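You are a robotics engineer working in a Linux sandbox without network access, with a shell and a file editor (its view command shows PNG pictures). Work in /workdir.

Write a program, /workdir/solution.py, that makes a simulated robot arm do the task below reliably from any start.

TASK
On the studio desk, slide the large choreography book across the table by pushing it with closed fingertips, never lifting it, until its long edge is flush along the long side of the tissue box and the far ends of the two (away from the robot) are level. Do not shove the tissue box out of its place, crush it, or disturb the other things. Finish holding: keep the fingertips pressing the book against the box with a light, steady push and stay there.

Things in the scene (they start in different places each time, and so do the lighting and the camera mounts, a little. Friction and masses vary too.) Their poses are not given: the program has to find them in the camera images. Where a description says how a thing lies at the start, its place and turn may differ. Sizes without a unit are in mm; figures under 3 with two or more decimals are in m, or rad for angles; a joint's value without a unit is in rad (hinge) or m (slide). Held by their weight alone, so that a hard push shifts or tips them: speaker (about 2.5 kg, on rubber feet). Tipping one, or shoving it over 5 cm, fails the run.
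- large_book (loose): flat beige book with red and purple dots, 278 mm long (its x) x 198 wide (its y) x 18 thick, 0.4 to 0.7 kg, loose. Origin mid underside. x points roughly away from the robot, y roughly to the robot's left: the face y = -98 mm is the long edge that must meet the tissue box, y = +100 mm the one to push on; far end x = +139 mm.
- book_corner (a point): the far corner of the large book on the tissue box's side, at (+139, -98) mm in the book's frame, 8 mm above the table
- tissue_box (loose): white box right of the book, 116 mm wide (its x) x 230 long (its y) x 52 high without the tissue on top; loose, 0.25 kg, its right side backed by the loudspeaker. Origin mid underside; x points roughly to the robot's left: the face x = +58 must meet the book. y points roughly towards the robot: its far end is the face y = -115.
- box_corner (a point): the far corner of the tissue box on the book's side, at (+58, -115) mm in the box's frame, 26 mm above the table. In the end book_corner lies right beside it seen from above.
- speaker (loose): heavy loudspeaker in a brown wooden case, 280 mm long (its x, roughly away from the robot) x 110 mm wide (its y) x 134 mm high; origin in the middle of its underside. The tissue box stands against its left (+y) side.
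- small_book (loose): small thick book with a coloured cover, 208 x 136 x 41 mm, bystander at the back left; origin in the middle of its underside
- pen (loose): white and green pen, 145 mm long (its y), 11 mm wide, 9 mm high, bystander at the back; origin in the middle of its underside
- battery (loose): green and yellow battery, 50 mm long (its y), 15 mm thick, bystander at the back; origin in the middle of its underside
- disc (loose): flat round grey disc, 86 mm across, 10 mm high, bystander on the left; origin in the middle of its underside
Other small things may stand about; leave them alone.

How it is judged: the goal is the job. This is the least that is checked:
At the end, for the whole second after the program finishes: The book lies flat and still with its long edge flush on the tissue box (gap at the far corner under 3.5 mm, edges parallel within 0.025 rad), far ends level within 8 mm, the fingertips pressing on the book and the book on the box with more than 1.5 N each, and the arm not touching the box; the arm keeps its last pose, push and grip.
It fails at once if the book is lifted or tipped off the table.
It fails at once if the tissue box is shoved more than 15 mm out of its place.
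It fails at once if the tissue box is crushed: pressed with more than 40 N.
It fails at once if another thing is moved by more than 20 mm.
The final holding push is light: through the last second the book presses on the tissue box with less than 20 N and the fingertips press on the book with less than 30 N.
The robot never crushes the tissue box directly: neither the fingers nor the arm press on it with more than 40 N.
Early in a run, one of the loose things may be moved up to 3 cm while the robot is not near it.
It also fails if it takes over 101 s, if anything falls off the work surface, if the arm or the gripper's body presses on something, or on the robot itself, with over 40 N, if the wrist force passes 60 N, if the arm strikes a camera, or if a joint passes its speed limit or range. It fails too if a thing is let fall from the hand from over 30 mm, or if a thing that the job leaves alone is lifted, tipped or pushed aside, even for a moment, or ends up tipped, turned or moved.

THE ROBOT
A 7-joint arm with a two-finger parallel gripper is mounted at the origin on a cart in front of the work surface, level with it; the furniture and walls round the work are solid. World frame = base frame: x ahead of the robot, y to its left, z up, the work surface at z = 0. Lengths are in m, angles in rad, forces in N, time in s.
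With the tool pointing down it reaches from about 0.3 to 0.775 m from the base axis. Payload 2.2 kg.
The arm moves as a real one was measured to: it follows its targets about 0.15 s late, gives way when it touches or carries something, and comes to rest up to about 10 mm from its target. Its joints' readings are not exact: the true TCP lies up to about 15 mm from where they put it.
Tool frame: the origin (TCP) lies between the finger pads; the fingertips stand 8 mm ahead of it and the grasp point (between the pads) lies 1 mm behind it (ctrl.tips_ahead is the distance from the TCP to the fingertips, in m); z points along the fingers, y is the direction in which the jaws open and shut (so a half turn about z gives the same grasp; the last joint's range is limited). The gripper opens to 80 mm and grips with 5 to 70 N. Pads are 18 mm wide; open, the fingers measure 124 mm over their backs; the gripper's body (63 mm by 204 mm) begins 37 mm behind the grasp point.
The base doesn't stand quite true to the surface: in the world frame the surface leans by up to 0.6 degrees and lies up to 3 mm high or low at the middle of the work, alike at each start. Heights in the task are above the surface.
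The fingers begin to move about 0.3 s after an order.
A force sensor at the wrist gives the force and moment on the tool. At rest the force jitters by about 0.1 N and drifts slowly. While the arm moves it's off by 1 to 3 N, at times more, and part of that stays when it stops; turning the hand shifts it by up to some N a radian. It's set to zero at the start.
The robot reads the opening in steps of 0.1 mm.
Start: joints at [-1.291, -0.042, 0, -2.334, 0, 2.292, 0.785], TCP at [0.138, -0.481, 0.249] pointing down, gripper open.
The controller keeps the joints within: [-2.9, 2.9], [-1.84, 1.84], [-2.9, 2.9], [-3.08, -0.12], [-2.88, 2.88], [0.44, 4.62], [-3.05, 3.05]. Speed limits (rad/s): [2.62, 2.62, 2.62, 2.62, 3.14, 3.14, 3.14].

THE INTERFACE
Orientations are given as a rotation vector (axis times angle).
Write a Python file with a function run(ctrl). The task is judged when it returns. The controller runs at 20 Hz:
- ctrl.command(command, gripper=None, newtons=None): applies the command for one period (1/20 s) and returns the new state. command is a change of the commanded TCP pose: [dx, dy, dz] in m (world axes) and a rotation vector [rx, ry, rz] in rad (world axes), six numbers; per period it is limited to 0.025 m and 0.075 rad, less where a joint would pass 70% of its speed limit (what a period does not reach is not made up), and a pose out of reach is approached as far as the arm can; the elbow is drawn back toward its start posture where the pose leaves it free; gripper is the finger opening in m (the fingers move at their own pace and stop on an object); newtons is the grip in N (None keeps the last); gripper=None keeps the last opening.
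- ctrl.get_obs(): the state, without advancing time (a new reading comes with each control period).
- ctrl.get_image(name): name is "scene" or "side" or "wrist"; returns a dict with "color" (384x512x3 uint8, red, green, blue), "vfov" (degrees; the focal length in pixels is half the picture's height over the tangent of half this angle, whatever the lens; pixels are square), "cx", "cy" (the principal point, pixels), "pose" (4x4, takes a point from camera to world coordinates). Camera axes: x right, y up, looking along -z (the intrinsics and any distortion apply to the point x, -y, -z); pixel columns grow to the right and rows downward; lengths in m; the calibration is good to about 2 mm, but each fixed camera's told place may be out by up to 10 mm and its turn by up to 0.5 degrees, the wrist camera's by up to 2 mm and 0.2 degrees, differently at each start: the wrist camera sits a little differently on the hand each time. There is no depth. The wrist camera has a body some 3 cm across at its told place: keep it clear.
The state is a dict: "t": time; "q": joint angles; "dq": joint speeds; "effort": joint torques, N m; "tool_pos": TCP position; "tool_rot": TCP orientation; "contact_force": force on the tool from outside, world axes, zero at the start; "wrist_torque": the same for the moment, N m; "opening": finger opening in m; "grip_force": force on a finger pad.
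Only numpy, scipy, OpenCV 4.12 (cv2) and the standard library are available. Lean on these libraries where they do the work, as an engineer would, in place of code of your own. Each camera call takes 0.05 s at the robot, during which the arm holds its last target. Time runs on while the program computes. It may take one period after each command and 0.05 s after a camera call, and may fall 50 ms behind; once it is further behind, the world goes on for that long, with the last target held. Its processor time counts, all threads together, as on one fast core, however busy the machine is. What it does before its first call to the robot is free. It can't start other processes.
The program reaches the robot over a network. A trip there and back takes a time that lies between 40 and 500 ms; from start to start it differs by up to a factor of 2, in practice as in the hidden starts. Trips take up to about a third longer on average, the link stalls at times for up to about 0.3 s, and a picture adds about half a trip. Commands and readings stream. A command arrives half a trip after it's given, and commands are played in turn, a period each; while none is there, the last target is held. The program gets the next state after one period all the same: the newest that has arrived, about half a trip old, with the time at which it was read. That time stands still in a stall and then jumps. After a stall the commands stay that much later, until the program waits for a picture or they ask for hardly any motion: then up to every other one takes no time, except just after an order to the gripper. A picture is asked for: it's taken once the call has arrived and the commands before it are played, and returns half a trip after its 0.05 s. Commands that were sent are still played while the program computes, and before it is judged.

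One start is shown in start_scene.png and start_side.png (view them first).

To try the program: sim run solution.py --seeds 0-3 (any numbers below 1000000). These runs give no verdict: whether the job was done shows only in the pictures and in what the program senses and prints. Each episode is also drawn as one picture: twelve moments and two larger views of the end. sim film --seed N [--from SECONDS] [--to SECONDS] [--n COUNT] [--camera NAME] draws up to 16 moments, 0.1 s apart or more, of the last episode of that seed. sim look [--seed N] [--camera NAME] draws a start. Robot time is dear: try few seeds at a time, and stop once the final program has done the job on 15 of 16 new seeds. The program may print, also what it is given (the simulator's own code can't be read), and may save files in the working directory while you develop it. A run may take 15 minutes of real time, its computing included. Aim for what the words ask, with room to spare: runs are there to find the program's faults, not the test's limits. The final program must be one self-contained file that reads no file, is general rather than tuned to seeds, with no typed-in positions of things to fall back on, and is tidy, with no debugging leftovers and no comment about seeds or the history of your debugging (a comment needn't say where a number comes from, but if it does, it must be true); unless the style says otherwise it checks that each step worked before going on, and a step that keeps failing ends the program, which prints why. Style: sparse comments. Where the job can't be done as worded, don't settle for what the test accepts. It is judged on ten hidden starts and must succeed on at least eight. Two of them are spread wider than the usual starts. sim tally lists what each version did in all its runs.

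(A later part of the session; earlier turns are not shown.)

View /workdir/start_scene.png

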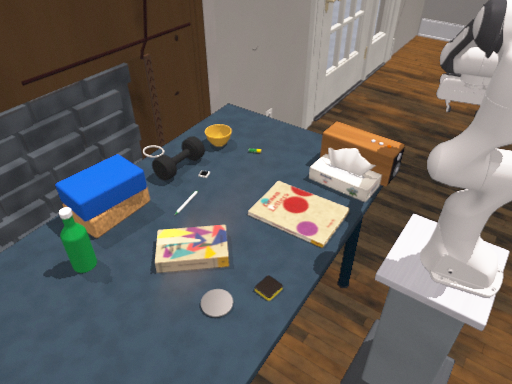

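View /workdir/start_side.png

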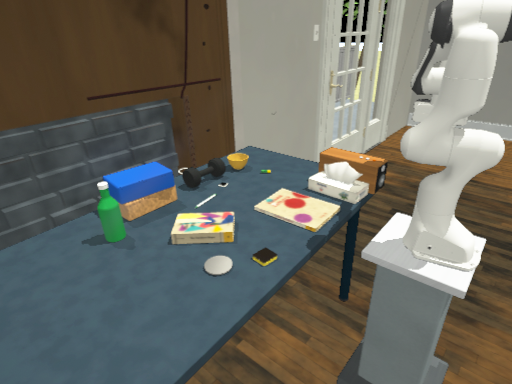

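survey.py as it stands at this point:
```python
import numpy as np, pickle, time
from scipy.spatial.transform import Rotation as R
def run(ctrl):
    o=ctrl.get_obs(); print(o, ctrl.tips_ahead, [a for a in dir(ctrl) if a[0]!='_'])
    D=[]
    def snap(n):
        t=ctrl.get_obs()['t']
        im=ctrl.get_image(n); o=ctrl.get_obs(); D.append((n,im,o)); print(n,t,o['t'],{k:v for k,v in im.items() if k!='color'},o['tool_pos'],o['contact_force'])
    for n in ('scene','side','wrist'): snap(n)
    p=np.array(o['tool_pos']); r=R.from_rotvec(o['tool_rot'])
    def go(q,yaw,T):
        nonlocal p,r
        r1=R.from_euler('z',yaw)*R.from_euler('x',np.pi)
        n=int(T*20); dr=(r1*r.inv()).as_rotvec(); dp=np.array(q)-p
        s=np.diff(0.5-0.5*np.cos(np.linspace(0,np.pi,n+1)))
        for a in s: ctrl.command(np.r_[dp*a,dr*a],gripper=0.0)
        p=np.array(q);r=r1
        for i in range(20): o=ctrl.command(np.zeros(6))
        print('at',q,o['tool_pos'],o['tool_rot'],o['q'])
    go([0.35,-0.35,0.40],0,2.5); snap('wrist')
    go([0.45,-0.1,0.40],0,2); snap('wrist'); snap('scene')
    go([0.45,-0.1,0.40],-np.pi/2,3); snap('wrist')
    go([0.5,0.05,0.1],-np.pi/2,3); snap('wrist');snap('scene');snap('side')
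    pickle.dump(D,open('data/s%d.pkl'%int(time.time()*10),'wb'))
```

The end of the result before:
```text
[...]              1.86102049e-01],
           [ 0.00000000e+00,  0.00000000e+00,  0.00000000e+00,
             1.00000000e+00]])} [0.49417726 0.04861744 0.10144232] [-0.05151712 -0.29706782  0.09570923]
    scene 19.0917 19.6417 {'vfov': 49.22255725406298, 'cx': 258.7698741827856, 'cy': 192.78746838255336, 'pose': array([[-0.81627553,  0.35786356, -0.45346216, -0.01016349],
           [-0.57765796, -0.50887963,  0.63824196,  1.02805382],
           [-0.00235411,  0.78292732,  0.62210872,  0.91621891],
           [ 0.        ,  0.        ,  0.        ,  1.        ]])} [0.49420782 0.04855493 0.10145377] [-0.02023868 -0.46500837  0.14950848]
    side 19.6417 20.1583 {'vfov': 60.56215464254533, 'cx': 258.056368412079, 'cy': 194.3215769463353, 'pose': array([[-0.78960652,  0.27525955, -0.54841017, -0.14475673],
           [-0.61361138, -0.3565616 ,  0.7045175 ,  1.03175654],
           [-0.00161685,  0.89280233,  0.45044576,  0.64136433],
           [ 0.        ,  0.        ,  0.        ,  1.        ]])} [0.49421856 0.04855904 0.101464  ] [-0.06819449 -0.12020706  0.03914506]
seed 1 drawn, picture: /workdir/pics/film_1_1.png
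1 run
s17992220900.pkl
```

```bash
cd /workdir; python3 -c "
import cv2,numpy as np,pickle,glob
D=pickle.load(open(glob.glob('data/*')[0],'rb'))
im=[d[1]['color'][...,::-1] for d in D[2:]]+[D[0][1]['color'][...,::-1]]
cv2.imwrite('m.png',np.vstack([np.hstack(im[i:i+3]) for i in (0,3,6)]))"
```

View /workdir/m.png

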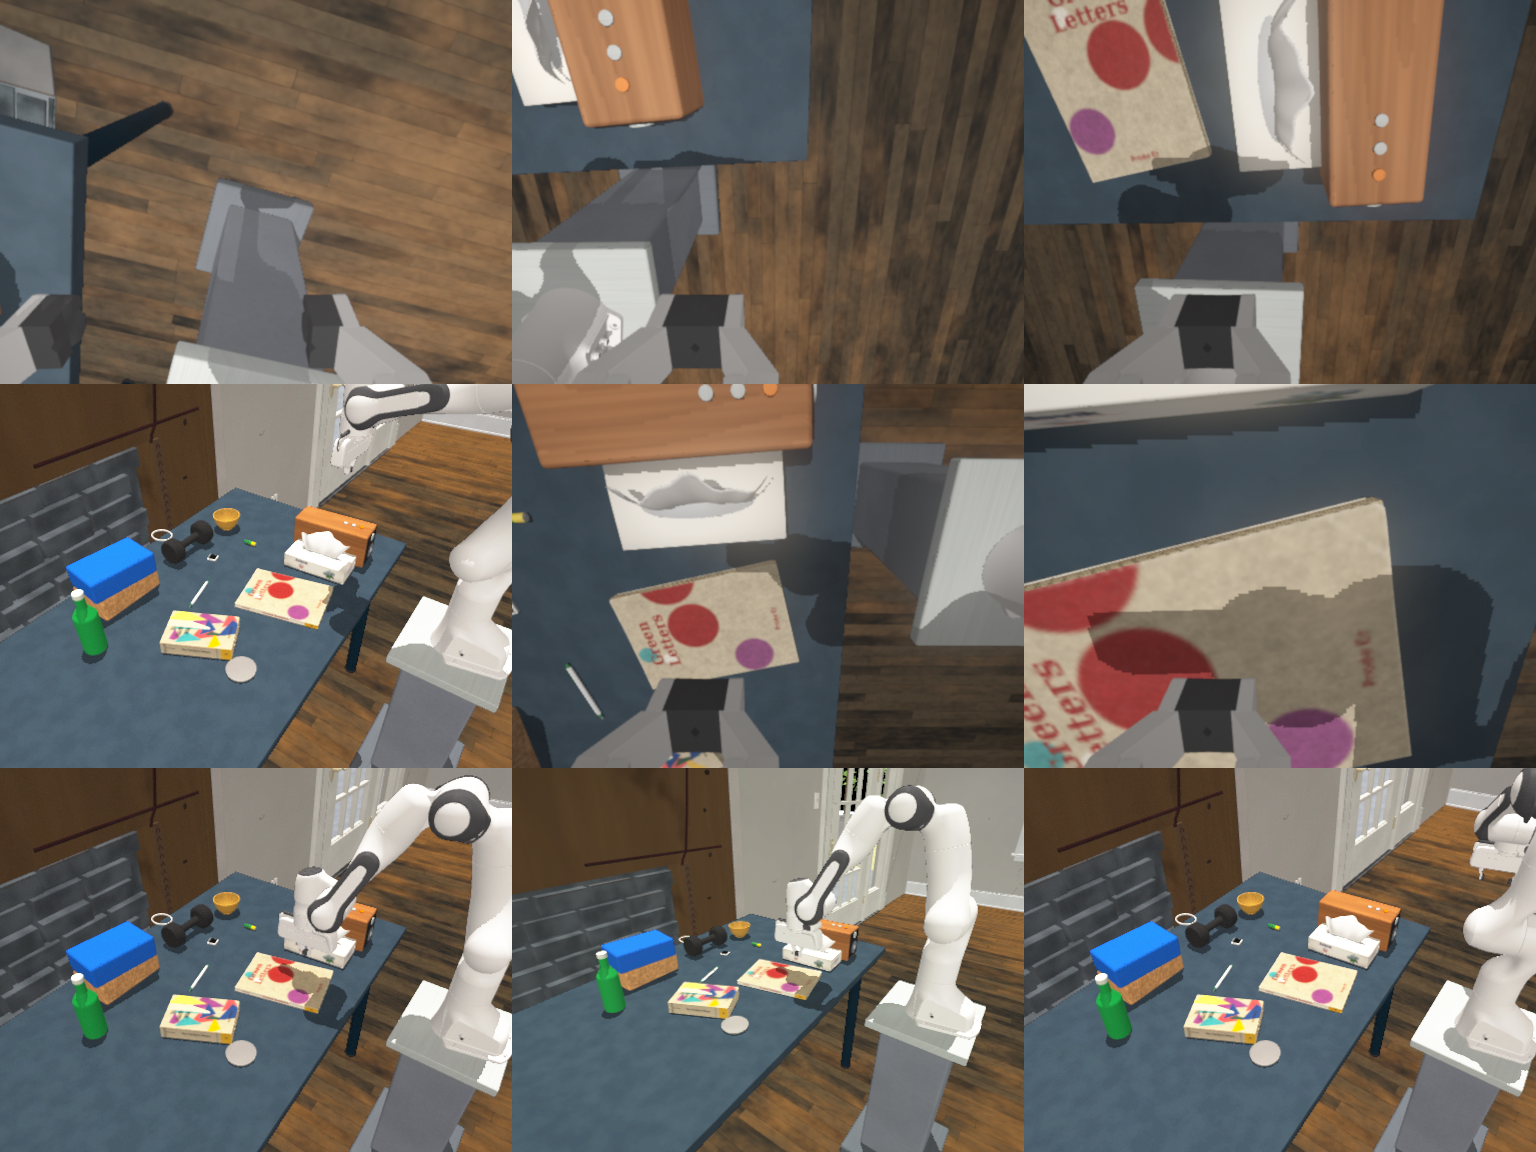

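```bash
cd /workdir; cat > util.py <<'E'
import cv2,numpy as np,pickle,glob
def proj(im,P):
    T=im['pose'];f=192/np.tan(np.radians(im['vfov'])/2)
    c=(P-T[:3,3])@T[:3,:3]
    return np.stack([im['cx']+f*c[...,0]/-c[...,2],im['cy']-f*c[...,1]/-c[...,2]],-1)
def top(im,z,x0=0.85,y0=0.4,n=(600,800),s=0.001):
    i,j=np.mgrid[:n[0],:n[1]]
    P=np.stack([x0-i*s,y0-j*s,np.full(i.shape,z)],-1)
    uv=proj(im,P).astype(np.float32)
    return cv2.remap(np.ascontiguousarray(im['color'][...,::-1]),uv[...,0],uv[...,1],cv2.INTER_CUBIC)
E
python3 -c "
from util import *
D=pickle.load(open(glob.glob('data/*')[0],'rb'))
a=[top(D[i][1],0.018) for i in (0,4,6,7)]
cv2.imwrite('m.png',np.vstack([np.hstack(a[:2]),np.hstack(a[2:])]))
cv2.imwrite('m2.png',np.vstack([cv2.resize(D[6][1]['color'][40:320,70:310,::-1],None,fx=4,fy=4,interpolation=cv2.INTER_CUBIC)]))
"
```

View /workdir/m.png

View /workdir/m2.png

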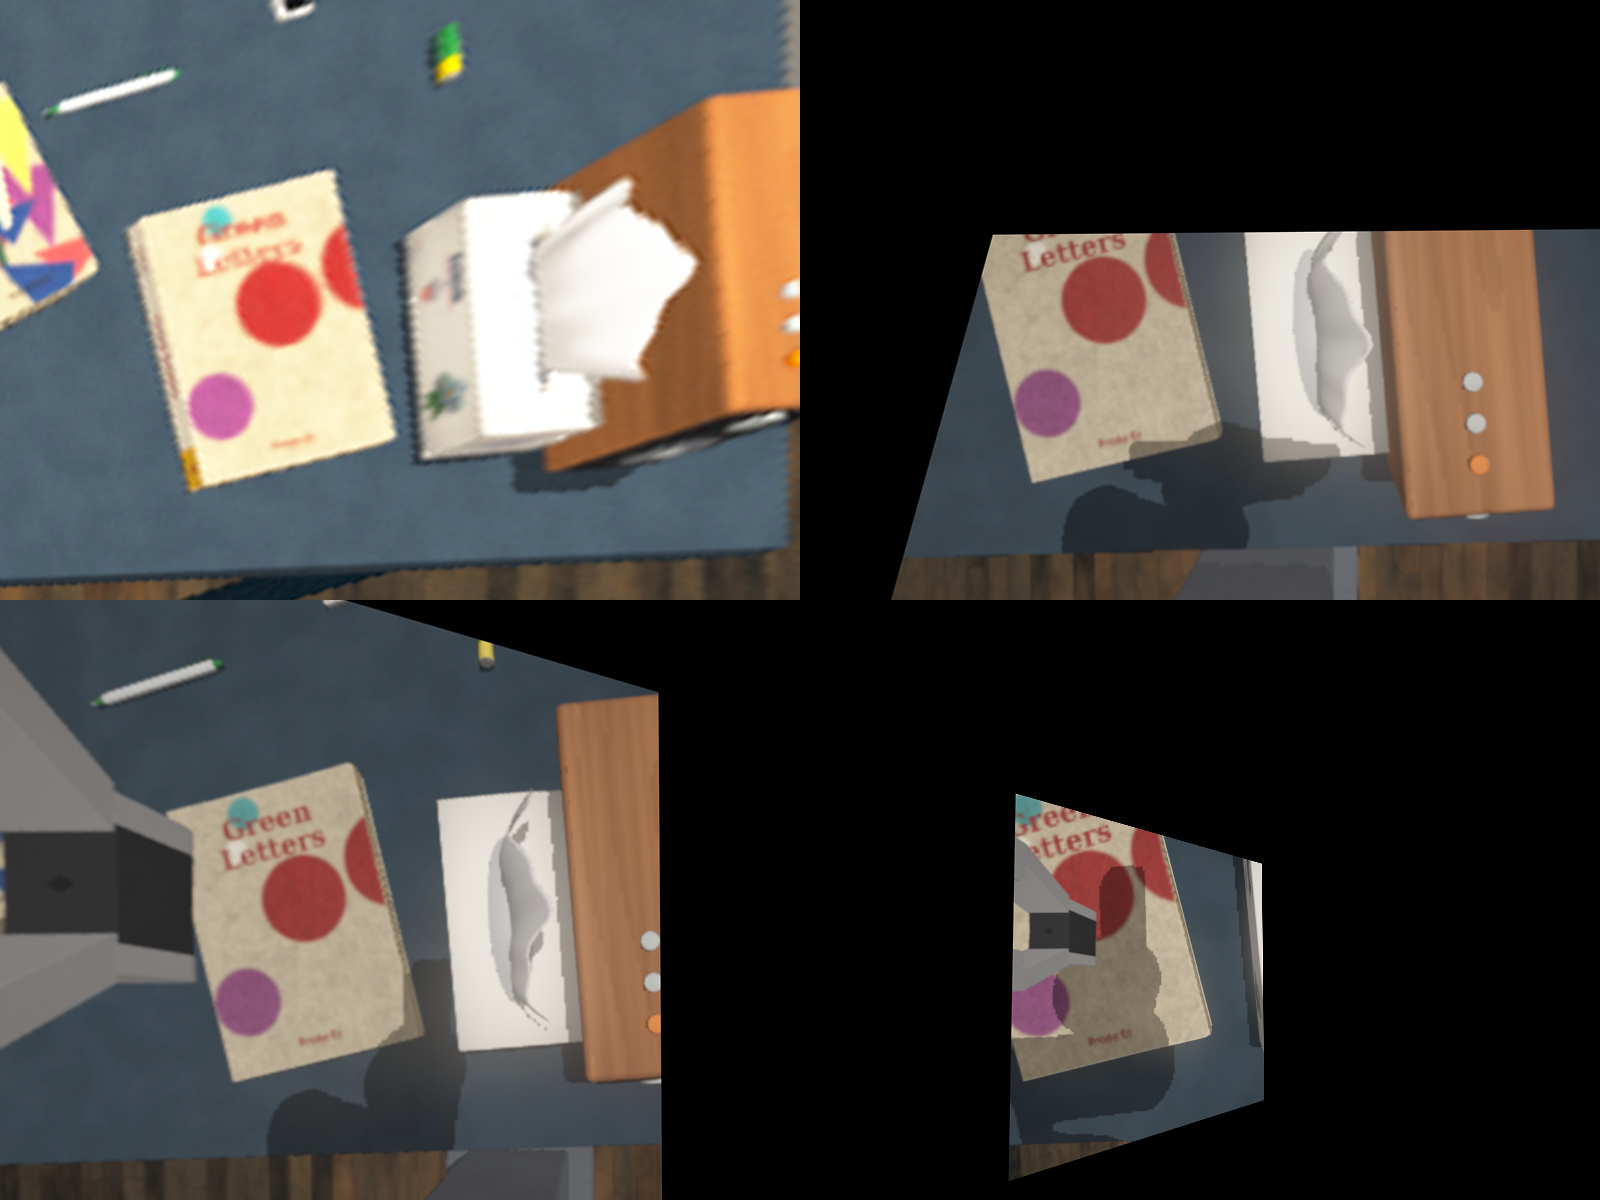

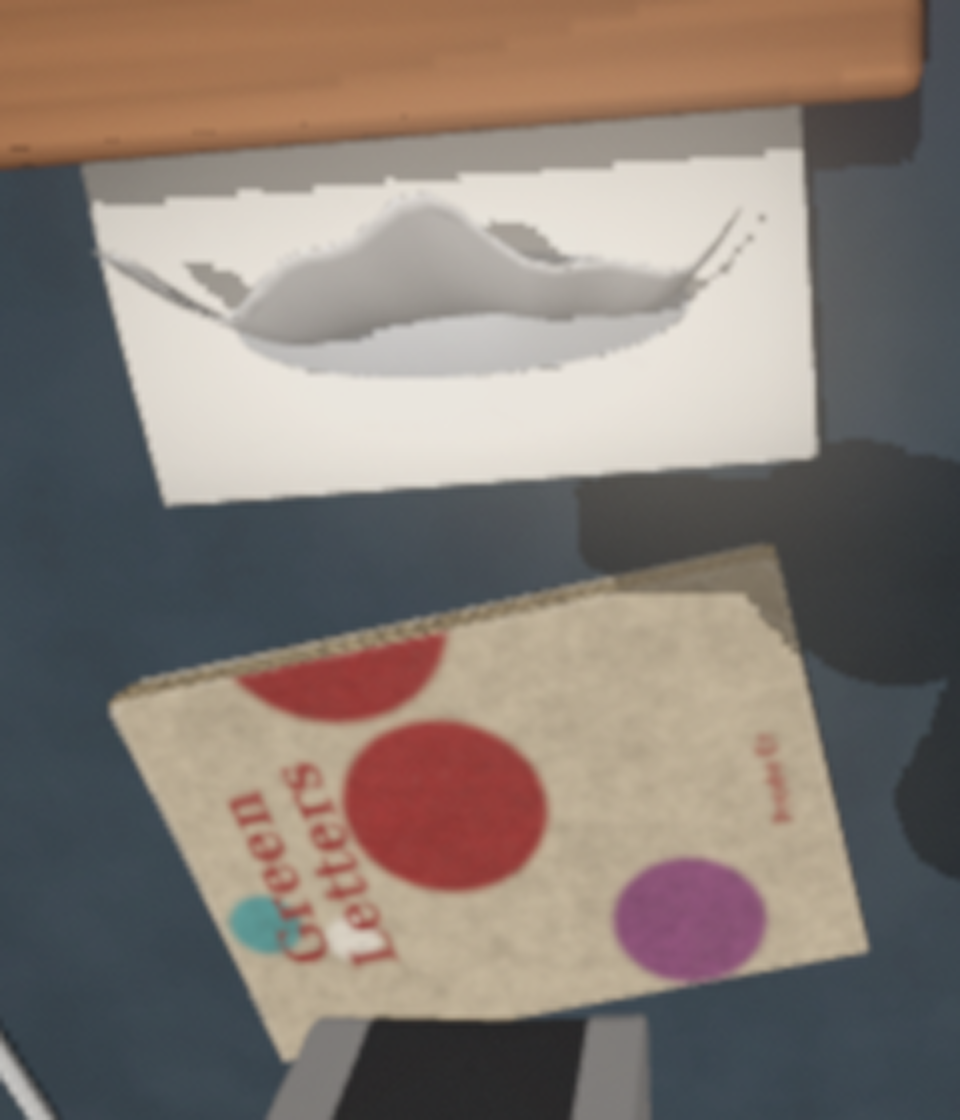

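```bash
cd /workdir; mv data/s*.pkl data/survey1.pkl; cat > survey.py <<'E'
import numpy as np, pickle, time
from scipy.spatial.transform import Rotation as R
def run(ctrl):
    o=ctrl.get_obs()
    D=[];L=[]
    def snap(n):
        im=ctrl.get_image(n); o=ctrl.get_obs(); D.append((n,im,o))
    snap('scene')
    p=np.array(o['tool_pos']); r=R.from_rotvec(o['tool_rot'])
    def step(d,dr=np.zeros(3),tag=''):
        nonlocal p,r
        o=ctrl.command(np.r_[d,dr],gripper=0.0); p=p+d; r=R.from_rotvec(dr)*r
        L.append((tag,p.copy(),r.as_rotvec(),o)); return o
    def wait(n,tag):
        for i in range(n): o=step(np.zeros(3),tag=tag)
        return o
    def go(q,yaw,T,tilt=0,w=20,tag=''):
        r1=R.from_euler('x',tilt)*R.from_euler('z',yaw)*R.from_euler('x',np.pi)
        n=int(T*20); dr=(r1*r.inv()).as_rotvec(); dp=np.array(q)-p
        for a in np.diff(0.5-0.5*np.cos(np.linspace(0,np.pi,n+1))): step(dp*a,dr*a,tag)
        return wait(w,tag+'w')
    go([0.35,-0.35,0.40],0,1.8,w=0,tag='a')
    go([0.52,-0.07,0.38],np.pi/2,2.2,tilt=0.55,tag='over'); snap('wrist');snap('scene')
    Y=np.pi/2+0.24
    go([0.56,0.245,0.06],Y,2,w=40,tag='hover'); snap('wrist')
    o=go([0.56,0.245,0.03],Y,0.7,tag='low'); f0=o['contact_force']
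    for i in range(120):
        o=step(np.array([0,0,-0.0005]),tag='touch')
        if o['contact_force'][2]-f0[2]>4:break
    o=wait(20,'touchw'); snap('wrist')
    go(p+[0,0,0.012],Y,0.6,tag='up'); snap('wrist')
    d=np.array([0.1,-1,0]);d/=np.linalg.norm(d)
    for i in range(45): step(d*0.0015,tag='push')
    wait(20,'pushw'); snap('wrist'); snap('scene')
    for i in range(150):
        o=step(d*0.00075,tag='push2')
        if o['contact_force'][1]>9:break
    wait(50,'pressw'); snap('wrist'); snap('scene')
    go(p-d*0.025,Y,0.6,w=0,tag='back')
    go(p+[0,0,0.1],Y,0.7,w=0,tag='rise')
    go([0.52,-0.07,0.38],np.pi/2,1.6,tilt=0.55,tag='over2'); snap('wrist');snap('scene')
    pickle.dump((D,L),open('data/survey2.pkl','wb'))
E
sim run survey.py --seeds 1; python3 -c "
from util import *
from scipy.spatial.transform import Rotation as R
np.set_printoptions(precision=1,suppress=True,linewidth=200)
D,L=pickle.load(open('data/survey2.pkl','rb'))
for i,(tag,p,r,o) in enumerate(L):
  if i%4==0: print(tag,round(o['t'],2),p*1e3,(o['tool_pos']-p)*1e3,(R.from_rotvec(o['tool_rot'])*R.from_rotvec(r).inv()).as_rotvec()*1e3,o['contact_force'])
im=[d[1]['color'][...,::-1] for d in D];print(len(im))
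cv2.imwrite('m.png',np.vstack([np.hstack(im[i:i+3]) for i in (0,3,6,9)]))"
```

View /workdir/m.png

```text
seed 1: stopped at 2.34 s: the program stopped with an error, or used up its computing time (2.34 s)
  peaks (forces smoothed over 0.04 s; joint_speed as a share of its limit): {'wrist_N': 0.93, 'joint_speed': 0.22}
  printed:
    Traceback (most recent call last):
      File "/workdir/survey.py", line 22, in run
        go([0.35,-0.35,0.40],0,1.8,w=0,tag='a')
        ~~^^^^^^^^^^^^^^^^^^^^^^^^^^^^^^^^^^^^^
      File "/workdir/survey.py", line 21, in go
        return wait(w,tag+'w')
      File "/workdir/survey.py", line 16, in wait
        return o
               ^
    UnboundLocalError: cannot access local variable 'o' where it is not associated with a value
seed 1 drawn, picture: /workdir/pics/film_2_1.png
1 run
Traceback (most recent call last):
  File "<string>", line 5, in <module>
    D,L=pickle.load(open('data/survey2.pkl','rb'))
                    ~~~~^^^^^^^^^^^^^^^^^^^^^^^^^
FileNotFoundError: [Errno 2] No such file or directory: 'data/survey2.pkl'
```

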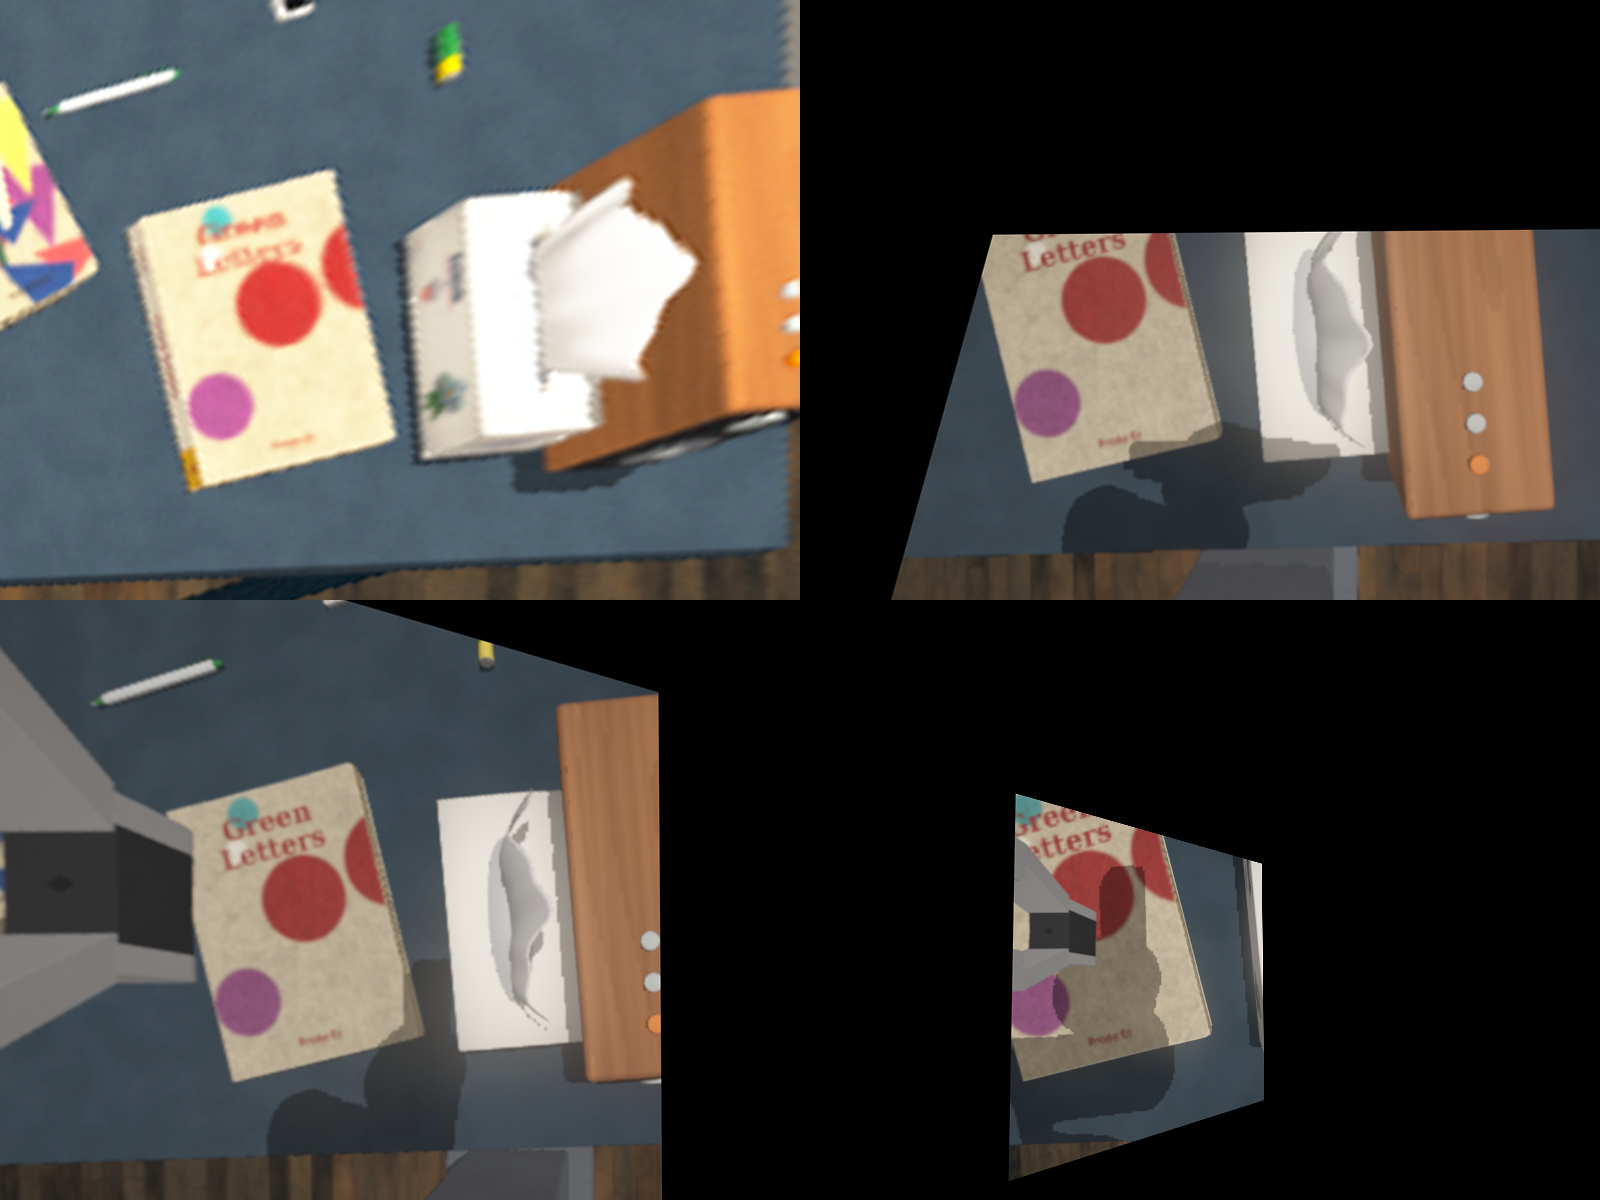

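```bash
cd /workdir; sed -i 's/^    def wait(n,tag):/    def wait(n,tag):\n        o=None/' survey.py
sim run survey.py --seeds 1; python3 -c "
from util import *
from scipy.spatial.transform import Rotation as R
np.set_printoptions(precision=1,suppress=True,linewidth=200)
D,L=pickle.load(open('data/survey2.pkl','rb'))
for i,(tag,p,r,o) in enumerate(L):
  if i%4==0: print(tag,round(o['t'],2),p*1e3,(o['tool_pos']-p)*1e3,(R.from_rotvec(o['tool_rot'])*R.from_rotvec(r).inv()).as_rotvec()*1e3,o['contact_force'])
im=[d[1]['color'][...,::-1] for d in D];print(len(im))
cv2.imwrite('m.png',np.vstack([np.hstack(im[i:i+3]) for i in (0,3,6,9)]))"
```

View /workdir/m.png

```text
seed 1: ran (36.33 s)
  peaks (forces smoothed over 0.04 s; joint_speed as a share of its limit): {'wrist_N': 13.43, 'joint_speed': 0.28}
seed 1 drawn, picture: /workdir/pics/film_3_1.png
1 run
a 0.44 [ 138.3 -479.5  248.9] [-0.4 -0.2 -0.3] [-0.   0.  -2.4] [-0.1 -0.1 -0.1]
a 0.62 [ 147.8 -473.7  255.7] [-10.   -6.1  -7.1] [  0.1   0.1 -60.5] [ 0.1  0.1 -0.1]
a 0.81 [ 168.9 -460.8  270.8] [-31.1 -19.  -22.2] [   0.1    0.2 -189.1] [0.  0.  0.1]
a 1.0 [ 199.1 -442.3  292.3] [-60.1 -37.1 -43.7] [   0.2    0.5 -370.2] [-0.6 -0.3  0.6]
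a 1.19 [ 234.7 -420.5  317.7] [-86.3 -56.3 -68. ] [  -1.7   -0.1 -552.7] [-1.  -0.2 -1.2]
a 1.38 [ 271.4 -398.1  343.9] [-102.3  -70.2  -82.3] [  -9.4   -4.3 -674. ] [1.  0.5 0.3]
a 1.57 [ 304.8 -377.7  367.7] [-107.5  -73.8  -84.8] [ -15.    -4.5 -724.8] [-0.4  0.9 -0.7]
a 1.84 [ 330.8 -361.7  386.3] [-85.3 -58.6 -66.9] [ -25.2   -2.5 -596.2] [0.5 1.  3.2]
a 2.03 [ 346.4 -352.2  397.4] [-66.1 -45.8 -52.7] [ -28.4   -4.4 -480.5] [0.1 1.4 0.1]
over 2.17 [ 350.2 -349.6  400. ] [-47.9 -34.3 -39.2] [ -30.1   -4.5 -367.1] [ 1.7  1.7 -0.8]
over 2.44 [ 355.4 -341.2  399.4] [-19.1 -20.4 -12.7] [ -43.6    9.3 -187.4] [-0.1  0.1  0.4]
over 2.61 [ 367.  -322.1  398. ] [-20.3 -31.7  -2. ] [ -72.9   37.5 -209.9] [0.5 1.3 1.3]
over 2.83 [ 384.1 -293.9  396. ] [-34.1 -56.5   2.6] [-114.8   80.  -320.7] [0.2 0.5 0. ]
over 3.03 [ 405.3 -258.9  393.5] [-48.5 -83.    4.7] [-153.   122.7 -461.2] [ 0.4 -0.1 -0.1]
over 3.2 [ 428.9 -220.   390.7] [ -59.7 -106.3    6.2] [-185.9  162.4 -592.1] [ 1.4  0.5 -1.4]
over 3.41 [ 453.1 -180.2  387.9] [ -63.9 -117.5    5.3] [-200.4  186.8 -658.5] [ 1.1 -0.   0.4]
over 3.64 [ 475.7 -142.9  385.2] [ -61.1 -112.5    4.8] [-195.9  185.8 -644.6] [ 1.3  0.3 -2.5]
over 3.83 [ 495.1 -111.   382.9] [ -61.3 -106.2    6.3] [-194.1  177.1 -627.7] [ 0.2  0.5 -0.4]
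over 4.0 [509.6 -87.1 381.2] [-58.1 -93.5   5.3] [-181.7  155.1 -572.6] [-1.   1.4 -1. ]
over 4.23 [518.1 -73.2 380.2] [-42.3 -64.1   1.7] [-138.5  106.3 -413.2] [ 0.4  0.3 -0.8]
overw 4.44 [520. -70. 380.] [-24.7 -36.2  -0.7] [ -93.    60.5 -250.6] [-0.5  0.5  1.1]
overw 4.57 [520. -70. 380.] [-15.3 -21.7  -2. ] [ -68.8   36.7 -163.7] [0.8 0.9 0.7]
overw 4.72 [520. -70. 380.] [-6.7 -8.9 -3.1] [-46.5  14.4 -81.9] [0.2 0.7 0.8]
overw 5.03 [520. -70. 380.] [-0.9 -2.1 -3.5] [-31.6  -1.8 -21.4] [-0.5  0.5  0.2]
overw 5.24 [520. -70. 380.] [-1.2 -2.9 -2.9] [-30.3  -3.6 -17.4] [-0.7  0.9  0.2]
hover 6.68 [520.1 -69.5 379.5] [-1.2 -3.  -2.3] [-28.8  -3.9 -16.7] [-0.7  0.7  0.2]
hover 6.9 [521.5 -58.  367.8] [ -2.7 -14.5   9.4] [ -8.8  -1.8 -25.2] [-0.7  0.8  0.4]
hover 7.08 [524.8 -32.3 341.7] [ -6.  -40.2  35.5] [ 36.1   3.  -44.3] [-0.7  0.8  0.6]
hover 7.28 [529.6   5.2 303.6] [-10.2 -72.6  71.3] [102.8  14.8 -62.5] [-0.3 -1.4  0.5]
hover 7.47 [535.3  50.7 257.4] [-15.  -98.9 101.8] [179.4  37.7 -70.6] [ 0.3 -1.   2.5]
hover 7.67 [541.6  99.9 207.4] [ -15.9 -112.3  118.1] [233.7  42.6 -73.5] [-1.1 -2.6  0.3]
hover 7.9 [547.7 147.8 158.8] [ -17.9 -108.9  116.2] [234.4  46.6 -71.6] [-1.2  0.5  1. ]
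hover 8.07 [553.  189.8 116.1] [ -20.7 -110.4  118.3] [234.4  48.9 -74.1] [-2.8  2.4  0.6]
hover 8.28 [557.1 221.8  83.6] [ -21.4 -101.1  107.2] [206.5  45.3 -67.1] [-1.3  1.1  1.2]
hover 8.47 [559.4 240.6  64.4] [-22.7 -79.3  85.2] [170.   39.8 -51.1] [-0.2  1.1 -1.3]
hoverw 8.67 [560. 245.  60.] [-19.  -47.7  54. ] [114.  33. -28.] [-1.6  1.8 -0.8]
hoverw 8.87 [560. 245.  60.] [-14.8 -17.5  21.3] [61.2 29.3 -7.4] [-1.3  0.6 -0.7]
hoverw 9.09 [560. 245.  60.] [-9.  -1.3  2.5] [25.6 22.7  3.7] [-0.8  1.3 -1. ]
hoverw 9.28 [560. 245.  60.] [-5.2 -0.6  1. ] [18.1 16.3  4. ] [-0.6  1.3  0.2]
hoverw 9.48 [560. 245.  60.] [-3.9 -2.   1.3] [15.3 13.8  2.6] [-0.7  1.1  0. ]
hoverw 9.67 [560. 245.  60.] [-4.1 -1.9  1.1] [12.5 13.   4.2] [-0.6  1.1  0.1]
hoverw 9.86 [560. 245.  60.] [-3.9 -2.2  1. ] [ 9.5 11.8  5. ] [-0.7  1.   0.2]
hoverw 10.07 [560. 245.  60.] [-3.7 -2.5  0.9] [ 6.7 10.6  5.8] [-0.6  0.9  0.1]
hoverw 10.28 [560. 245.  60.] [-3.6 -2.7  0.9] [4.2 9.6 6.6] [-0.6  0.8 -0. ]
hoverw 10.47 [560. 245.  60.] [-3.5 -2.9  0.8] [2.  8.7 7.3] [-0.6  0.9  0. ]
low 11.32 [560.  245.   59.6] [-3.3 -3.2  1.1] [-2.8  6.7  5.9] [-0.5  1.1  0.2]
low 11.49 [560.  245.   51.5] [-3.2 -3.2  9.2] [-2.9  6.7  5.8] [-0.5  0.9 -0.1]
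low 11.69 [560.  245.   38.5] [-3.2 -3.2 22.2] [-2.9  6.7  5.8] [-0.6  1.   0. ]
low 11.93 [560.  245.   30.4] [-3.6 -3.5 29.2] [-3.7  8.3  4.6] [-0.1  0.8  1. ]
loww 12.13 [560. 245.  30.] [-6.4 -4.5 19. ] [-6.8 15.9  3.6] [-0.6  1.2 -0.3]
loww 12.28 [560. 245.  30.] [-7.  -4.8  8.3] [-6.6 16.6  3. ] [-0.6  0.8 -0.6]
loww 12.42 [560. 245.  30.] [-6.3 -4.5  2.4] [-6.1 15.9  2.2] [-0.9  0.6  0.2]
loww 12.69 [560. 245.  30.] [-4.4 -3.5  2.3] [-4.8 12.9  0.4] [-0.8  1.2  0.6]
loww 12.9 [560. 245.  30.] [-4.4 -3.5  2.3] [-5.  12.9 -0.7] [-0.5  1.2  0.3]
touch 13.1 [560.  245.   28.5] [-4.4 -3.5  3.7] [-5.2 12.9 -1.6] [-0.7  1.   0.3]
touch 13.28 [560.  245.   26.5] [-4.5 -3.5  5.7] [-5.3 12.9 -2.5] [-0.6  1.2  0.3]
touch 13.52 [560.  245.   24.5] [-4.5 -3.5  7.7] [-5.5 12.9 -3.7] [-0.7  1.2  0.3]
touch 13.7 [560.  245.   22.5] [-4.7 -3.6  9.3] [-5.9 13.4 -4.4] [-0.7  1.  -0. ]
touch 13.91 [560.  245.   20.5] [-5.3 -3.8  9.2] [-6.8 15.2 -5.2] [-0.4  0.9 -0. ]
touch 14.12 [560.  245.   18.5] [-5.6 -4.   9.1] [-6.8 15.2 -5.9] [-0.4  0.9 -0.1]
touch 14.32 [560.  245.   16.5] [-5.7 -4.   9.2] [-6.7 15.2 -6.6] [-0.8  1.   0.2]
touch 14.51 [560.  245.   14.5] [-5.7 -3.9  9.3] [-6.7 15.2 -7.2] [-0.8  1.4 -0.2]
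touch 14.72 [560.  245.   12.5] [-5.7 -3.9  9.1] [-6.7 15.3 -7.8] [-0.7  1.   0.1]
touch 14.88 [560.  245.   10.5] [-5.7 -3.9  9.6] [-6.7 15.4 -8.2] [-0.4  1.   0.4]
touch 15.09 [560.  245.    8.5] [-5.7 -3.9  9.5] [-6.6 15.5 -8.7] [-0.6  0.7  0.4]
touch 15.32 [560.  245.    6.5] [-5.7 -3.9  9.2] [-6.6 15.5 -9. ] [-0.5  0.9 -0.3]
touch 15.53 [560.  245.    4.5] [-5.7 -3.8  9.2] [-6.5 15.7 -9. ] [-0.7  1.1  0.1]
touch 15.72 [560.  245.    2.5] [-5.6 -3.8 10.9] [-6.4 15.5 -9.2] [-2.3  0.1  3.1]
touch 15.92 [560.  245.    0.5] [-5.6 -3.8 12.9] [-6.4 15.5 -9.2] [-2.5  0.1  4.9]
touchw 16.09 [560.  245.    0.5] [-5.7 -3.8 12.8] [-6.5 15.6 -9.3] [-3.  -0.2  6.3]
touchw 16.33 [560.  245.    0.5] [-5.7 -3.8 12.7] [-6.5 15.7 -9.3] [-3.3 -0.3  8.8]
touchw 16.52 [560.  245.    0.5] [-5.7 -3.8 12.7] [-6.5 15.8 -9.4] [-3.6 -0.4  9.5]
touchw 16.72 [560.  245.    0.5] [-5.7 -3.8 12.7] [-6.5 15.8 -9.4] [-3.6 -0.3  9.8]
touchw 16.82 [560.  245.    0.5] [-5.7 -3.8 12.7] [-6.5 15.8 -9.4] [-3.7 -0.5  9.8]
up 17.68 [560.  245.    3.5] [-5.7 -3.8  9.7] [-6.5 15.9 -9.4] [-3.9 -0.6 10.2]
up 17.86 [560.  245.    9.5] [-5.7 -3.8  3.7] [-6.5 15.8 -9.4] [-3.7 -0.4 10.2]
up 18.0 [560.  245.   12.5] [-5.7 -3.8  0.7] [-6.5 15.8 -9.4] [-3.8 -0.4 10.3]
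upw 18.23 [560.  245.   12.5] [-5.6 -3.8  0.8] [-6.3 15.6 -9.4] [-5.6 -1.3  9.6]
upw 18.43 [560.  245.   12.5] [-5.5 -3.7  0.9] [-6.1 15.5 -9.5] [-5.9 -1.5  7.1]
upw 18.6 [560.  245.   12.5] [-5.5 -3.7  0.9] [-6.  15.5 -9.5] [-5.7 -1.3  6.3]
upw 18.88 [560.  245.   12.5] [-5.5 -3.7  0.9] [-6.  15.5 -9.5] [-5.8 -1.4  6.3]
upw 19.07 [560.  245.   12.5] [-5.5 -3.7  0.9] [-6.  15.5 -9.5] [-5.5 -1.4  6.4]
push 19.9 [560.6 239.   12.5] [-6.1  2.2  0.9] [-6.  15.5 -9.5] [-5.7 -1.3  6.2]
push 20.12 [561.2 233.1  12.5] [-6.7  8.2  0.9] [-6.  15.5 -9.5] [-5.8 -1.3  6.4]
push 20.27 [561.8 227.1  12.5] [-7.2 14.   0.9] [-5.5 15.8 -8.7] [-6.7  1.2  6.7]
push 20.48 [562.4 221.1  12.5] [-7.4 19.3  0.9] [-3.9 16.2 -6.2] [-2.2  3.5  2.1]
push 20.71 [563.  215.1  12.5] [-4.2 17.3  1. ] [-9.7 11.7 -7.1] [-0.8  3.8  1. ]
push 20.9 [563.6 209.2  12.5] [-3.1 19.3  1. ] [-10.2  11.3  -7.3] [-1.7  3.5  0.9]
push 21.12 [564.2 203.2  12.5] [-1.8 20.6  1. ] [-8.9 10.3 -7. ] [-1.8  6.   3.3]
push 21.32 [564.8 197.2  12.5] [-0.7 22.7  0.9] [-7.2  8.9 -6.5] [-2.3  6.6  4.8]
push 21.52 [565.4 191.3  12.5] [ 0.7 22.8  0.9] [-6.1  7.1 -6.9] [-1.6  6.6  4.8]
push 21.71 [566.  185.3  12.5] [ 1.5 22.7  1. ] [-5.7  6.2 -7.3] [-1.   6.3  5.6]
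push 21.86 [566.6 179.3  12.5] [ 1.5 24.3  1. ] [-5.5  5.8 -7.3] [-0.7  6.3  5.5]
pushw 22.06 [566.7 177.8  12.5] [ 2.2 19.9  1. ] [-5.3  5.7 -7.3] [-0.1  6.   4.7]
pushw 22.21 [566.7 177.8  12.5] [ 2.7 15.4  1. ] [-5.2  5.6 -7.2] [-0.1  6.4  4.9]
pushw 22.5 [566.7 177.8  12.5] [3.5 7.5 1. ] [-5.   5.8 -7.2] [-0.6  5.6  4.9]
pushw 22.7 [566.7 177.8  12.5] [3.6 6.9 1. ] [-4.9  5.5 -7. ] [-0.2  5.5  4.8]
pushw 22.93 [566.7 177.8  12.5] [3.6 6.9 1. ] [-4.9  5.5 -7. ] [-0.1  5.5  4.8]
push2 24.29 [566.9 175.6  12.5] [3.3 9.2 1. ] [-4.9  5.5 -7. ] [-0.2  5.5  4.8]
push2 24.46 [567.2 172.6  12.5] [ 3.  12.2  1. ] [-4.9  5.5 -7. ] [-0.2  5.6  4.8]
push2 24.71 [567.5 169.6  12.5] [ 2.7 15.1  1. ] [-4.8  5.4 -6.9] [-0.2  6.3  4.6]
push2 24.86 [567.8 166.6  12.5] [ 2.5 17.4  1. ] [-4.7  5.1 -6.4] [-0.1  6.4  5.1]
push2 25.09 [568.1 163.7  12.5] [ 2.6 16.4  1. ] [-4.9  5.7 -6.7] [0.2 6.3 5.2]
push2 25.24 [568.4 160.7  12.5] [ 2.5 17.   1. ] [-4.8  5.7 -6.6] [-0.3  6.1  5.1]
push2 25.48 [568.7 157.7  12.5] [ 2.6 16.8  1. ] [-4.8  5.8 -6.5] [-0.2  6.4  5. ]
push2 25.71 [569.  154.7  12.5] [ 2.6 16.2  1. ] [-4.8  5.9 -6.4] [0.1 6.1 4.7]
push2 25.91 [569.3 151.7  12.5] [ 2.6 16.3  1.1] [-4.7  5.9 -6.3] [-0.1  6.6  4.8]
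push2 26.11 [569.6 148.7  12.5] [ 2.5 18.3  1.1] [-3.6  5.4 -7.2] [-0.3  8.8  4.7]
pressw 26.19 [569.7 148.   12.5] [ 2.4 18.9  1.1] [-3.   5.2 -7.3] [-0.6  9.8  4.6]
pressw 26.48 [569.7 148.   12.5] [ 2.2 18.4  1.1] [-1.   5.4 -8.5] [-1.4 12.8  4.7]
pressw 26.71 [569.7 148.   12.5] [ 1.5 16.5  1.1] [-0.5  7.1 -9. ] [-2.4 13.3  4.9]
pressw 26.8 [569.7 148.   12.5] [ 1.5 16.4  1.1] [-0.3  7.  -9. ] [-2.1 13.3  4.9]
pressw 27.07 [569.7 148.   12.5] [ 1.5 16.4  1.1] [-0.3  7.  -9. ] [-1.9 13.5  4.8]
pressw 27.25 [569.7 148.   12.5] [ 1.5 16.4  1.1] [-0.3  7.  -9. ] [-2.1 13.4  5. ]
pressw 27.51 [569.7 148.   12.5] [ 1.4 16.4  1.1] [-0.3  7.  -9. ] [-1.8 13.4  4.9]
pressw 27.63 [569.7 148.   12.5] [ 1.5 16.4  1.1] [-0.3  7.  -9. ] [-2.  13.5  4.9]
pressw 27.91 [569.7 148.   12.5] [ 1.5 16.4  1.1] [-0.3  7.  -9. ] [-2.  13.4  4.9]
pressw 28.1 [569.7 148.   12.5] [ 1.5 16.4  1.1] [-0.3  6.9 -9. ] [-1.9 13.4  5. ]
pressw 28.29 [569.7 148.   12.5] [ 1.5 16.4  1.1] [-0.3  7.  -9. ] [-1.9 13.2  5. ]
pressw 28.43 [569.7 148.   12.5] [ 1.5 16.4  1.1] [-0.3  6.9 -9. ] [-2.1 13.3  4.7]
back 29.74 [569.7 148.4  12.5] [ 1.5 15.9  1.1] [-0.3  7.  -9. ] [-2.  13.4  4.9]
back 29.99 [568.8 157.2  12.5] [2.4 7.2 1.1] [-0.3  7.  -9. ] [-2.  13.4  4.9]
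back 30.18 [567.6 169.2  12.5] [ 3.6 -4.9  1.1] [-0.3  7.  -9. ] [-2.  13.5  4.9]
rise 30.39 [567.2 172.9  13.8] [ 3.9 -8.2 -0.2] [-0.   7.  -8.6] [-0.9  9.1  4.7]
rise 30.52 [567.2 172.9  40.8] [  3.7  -7.7 -27.2] [ 0.4  7.1 -8. ] [0.5 3.8 4.3]
rise 30.8 [567.2 172.9  84.2] [  3.2  -5.9 -70.6] [ 0.4  7.2 -4.9] [ 0.2 -2.3  3.9]
rise 30.99 [567.2 172.9 111.2] [  3.9  -1.9 -94.2] [2.  1.6 1.3] [-0.5 -0.2 -1.8]
over2 31.08 [566.2 167.6 118.3] [  9.2   6.1 -90. ] [ -5.6 -14.4   8.8] [ 0.8  1.1 -1.8]
over2 31.38 [561.9 145.3 142.9] [ 17.7  29.5 -46.9] [-54.8 -30.5  30.2] [-0.4  1.5  4.3]
over2 31.57 [554.7 108.7 183.2] [ 18.6  64.3 -71.8] [-139.8  -34.5   65. ] [-0.6  0.9  0.5]
over2 31.79 [545.9  63.3 233.1] [  26.9  104.1 -119.2] [-237.8  -44.2   95.1] [-0.8  1.6 -0.3]
over2 31.98 [536.8  16.2 285.1] [  37.9  123.4 -146.3] [-305.9  -49.6  107.4] [-1.   1.8 -2. ]
over2 32.15 [528.6 -25.6 331.1] [  42.   128.7 -154.6] [-337.8  -48.1  113.7] [ 0.1  0.7 -1.6]
over2 32.37 [522.8 -55.7 364.2] [  35.3  107.3 -130.5] [-299.4  -39.4   96.2] [-0.6  2.6 -0. ]
over2 32.58 [520.1 -69.4 379.4] [ 21.1  68.4 -89.8] [-221.4  -30.7   59.1] [-0.  -0.1 -0.8]
over2w 32.77 [520. -70. 380.] [  9.9  31.5 -47. ] [-135.2  -23.2   21.1] [-1.7  1.   1.5]
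over2w 32.99 [520. -70. 380.] [  3.1   3.9 -14.8] [-62.6 -12.9  -7.1] [-2.3  0.7  1.8]
over2w 33.15 [520. -70. 380.] [ 0.7 -3.6 -3.9] [-35.4  -7.7 -15.1] [-1.3  0.6  1.2]
over2w 33.38 [520. -70. 380.] [-0.1 -2.7 -2.5] [-27.8  -4.  -13.6] [-0.8  0.6  0.2]
over2w 33.58 [520. -70. 380.] [-0.1 -2.  -2.5] [-27.8  -3.9 -12.3] [-0.8  0.8  0.4]
12
```

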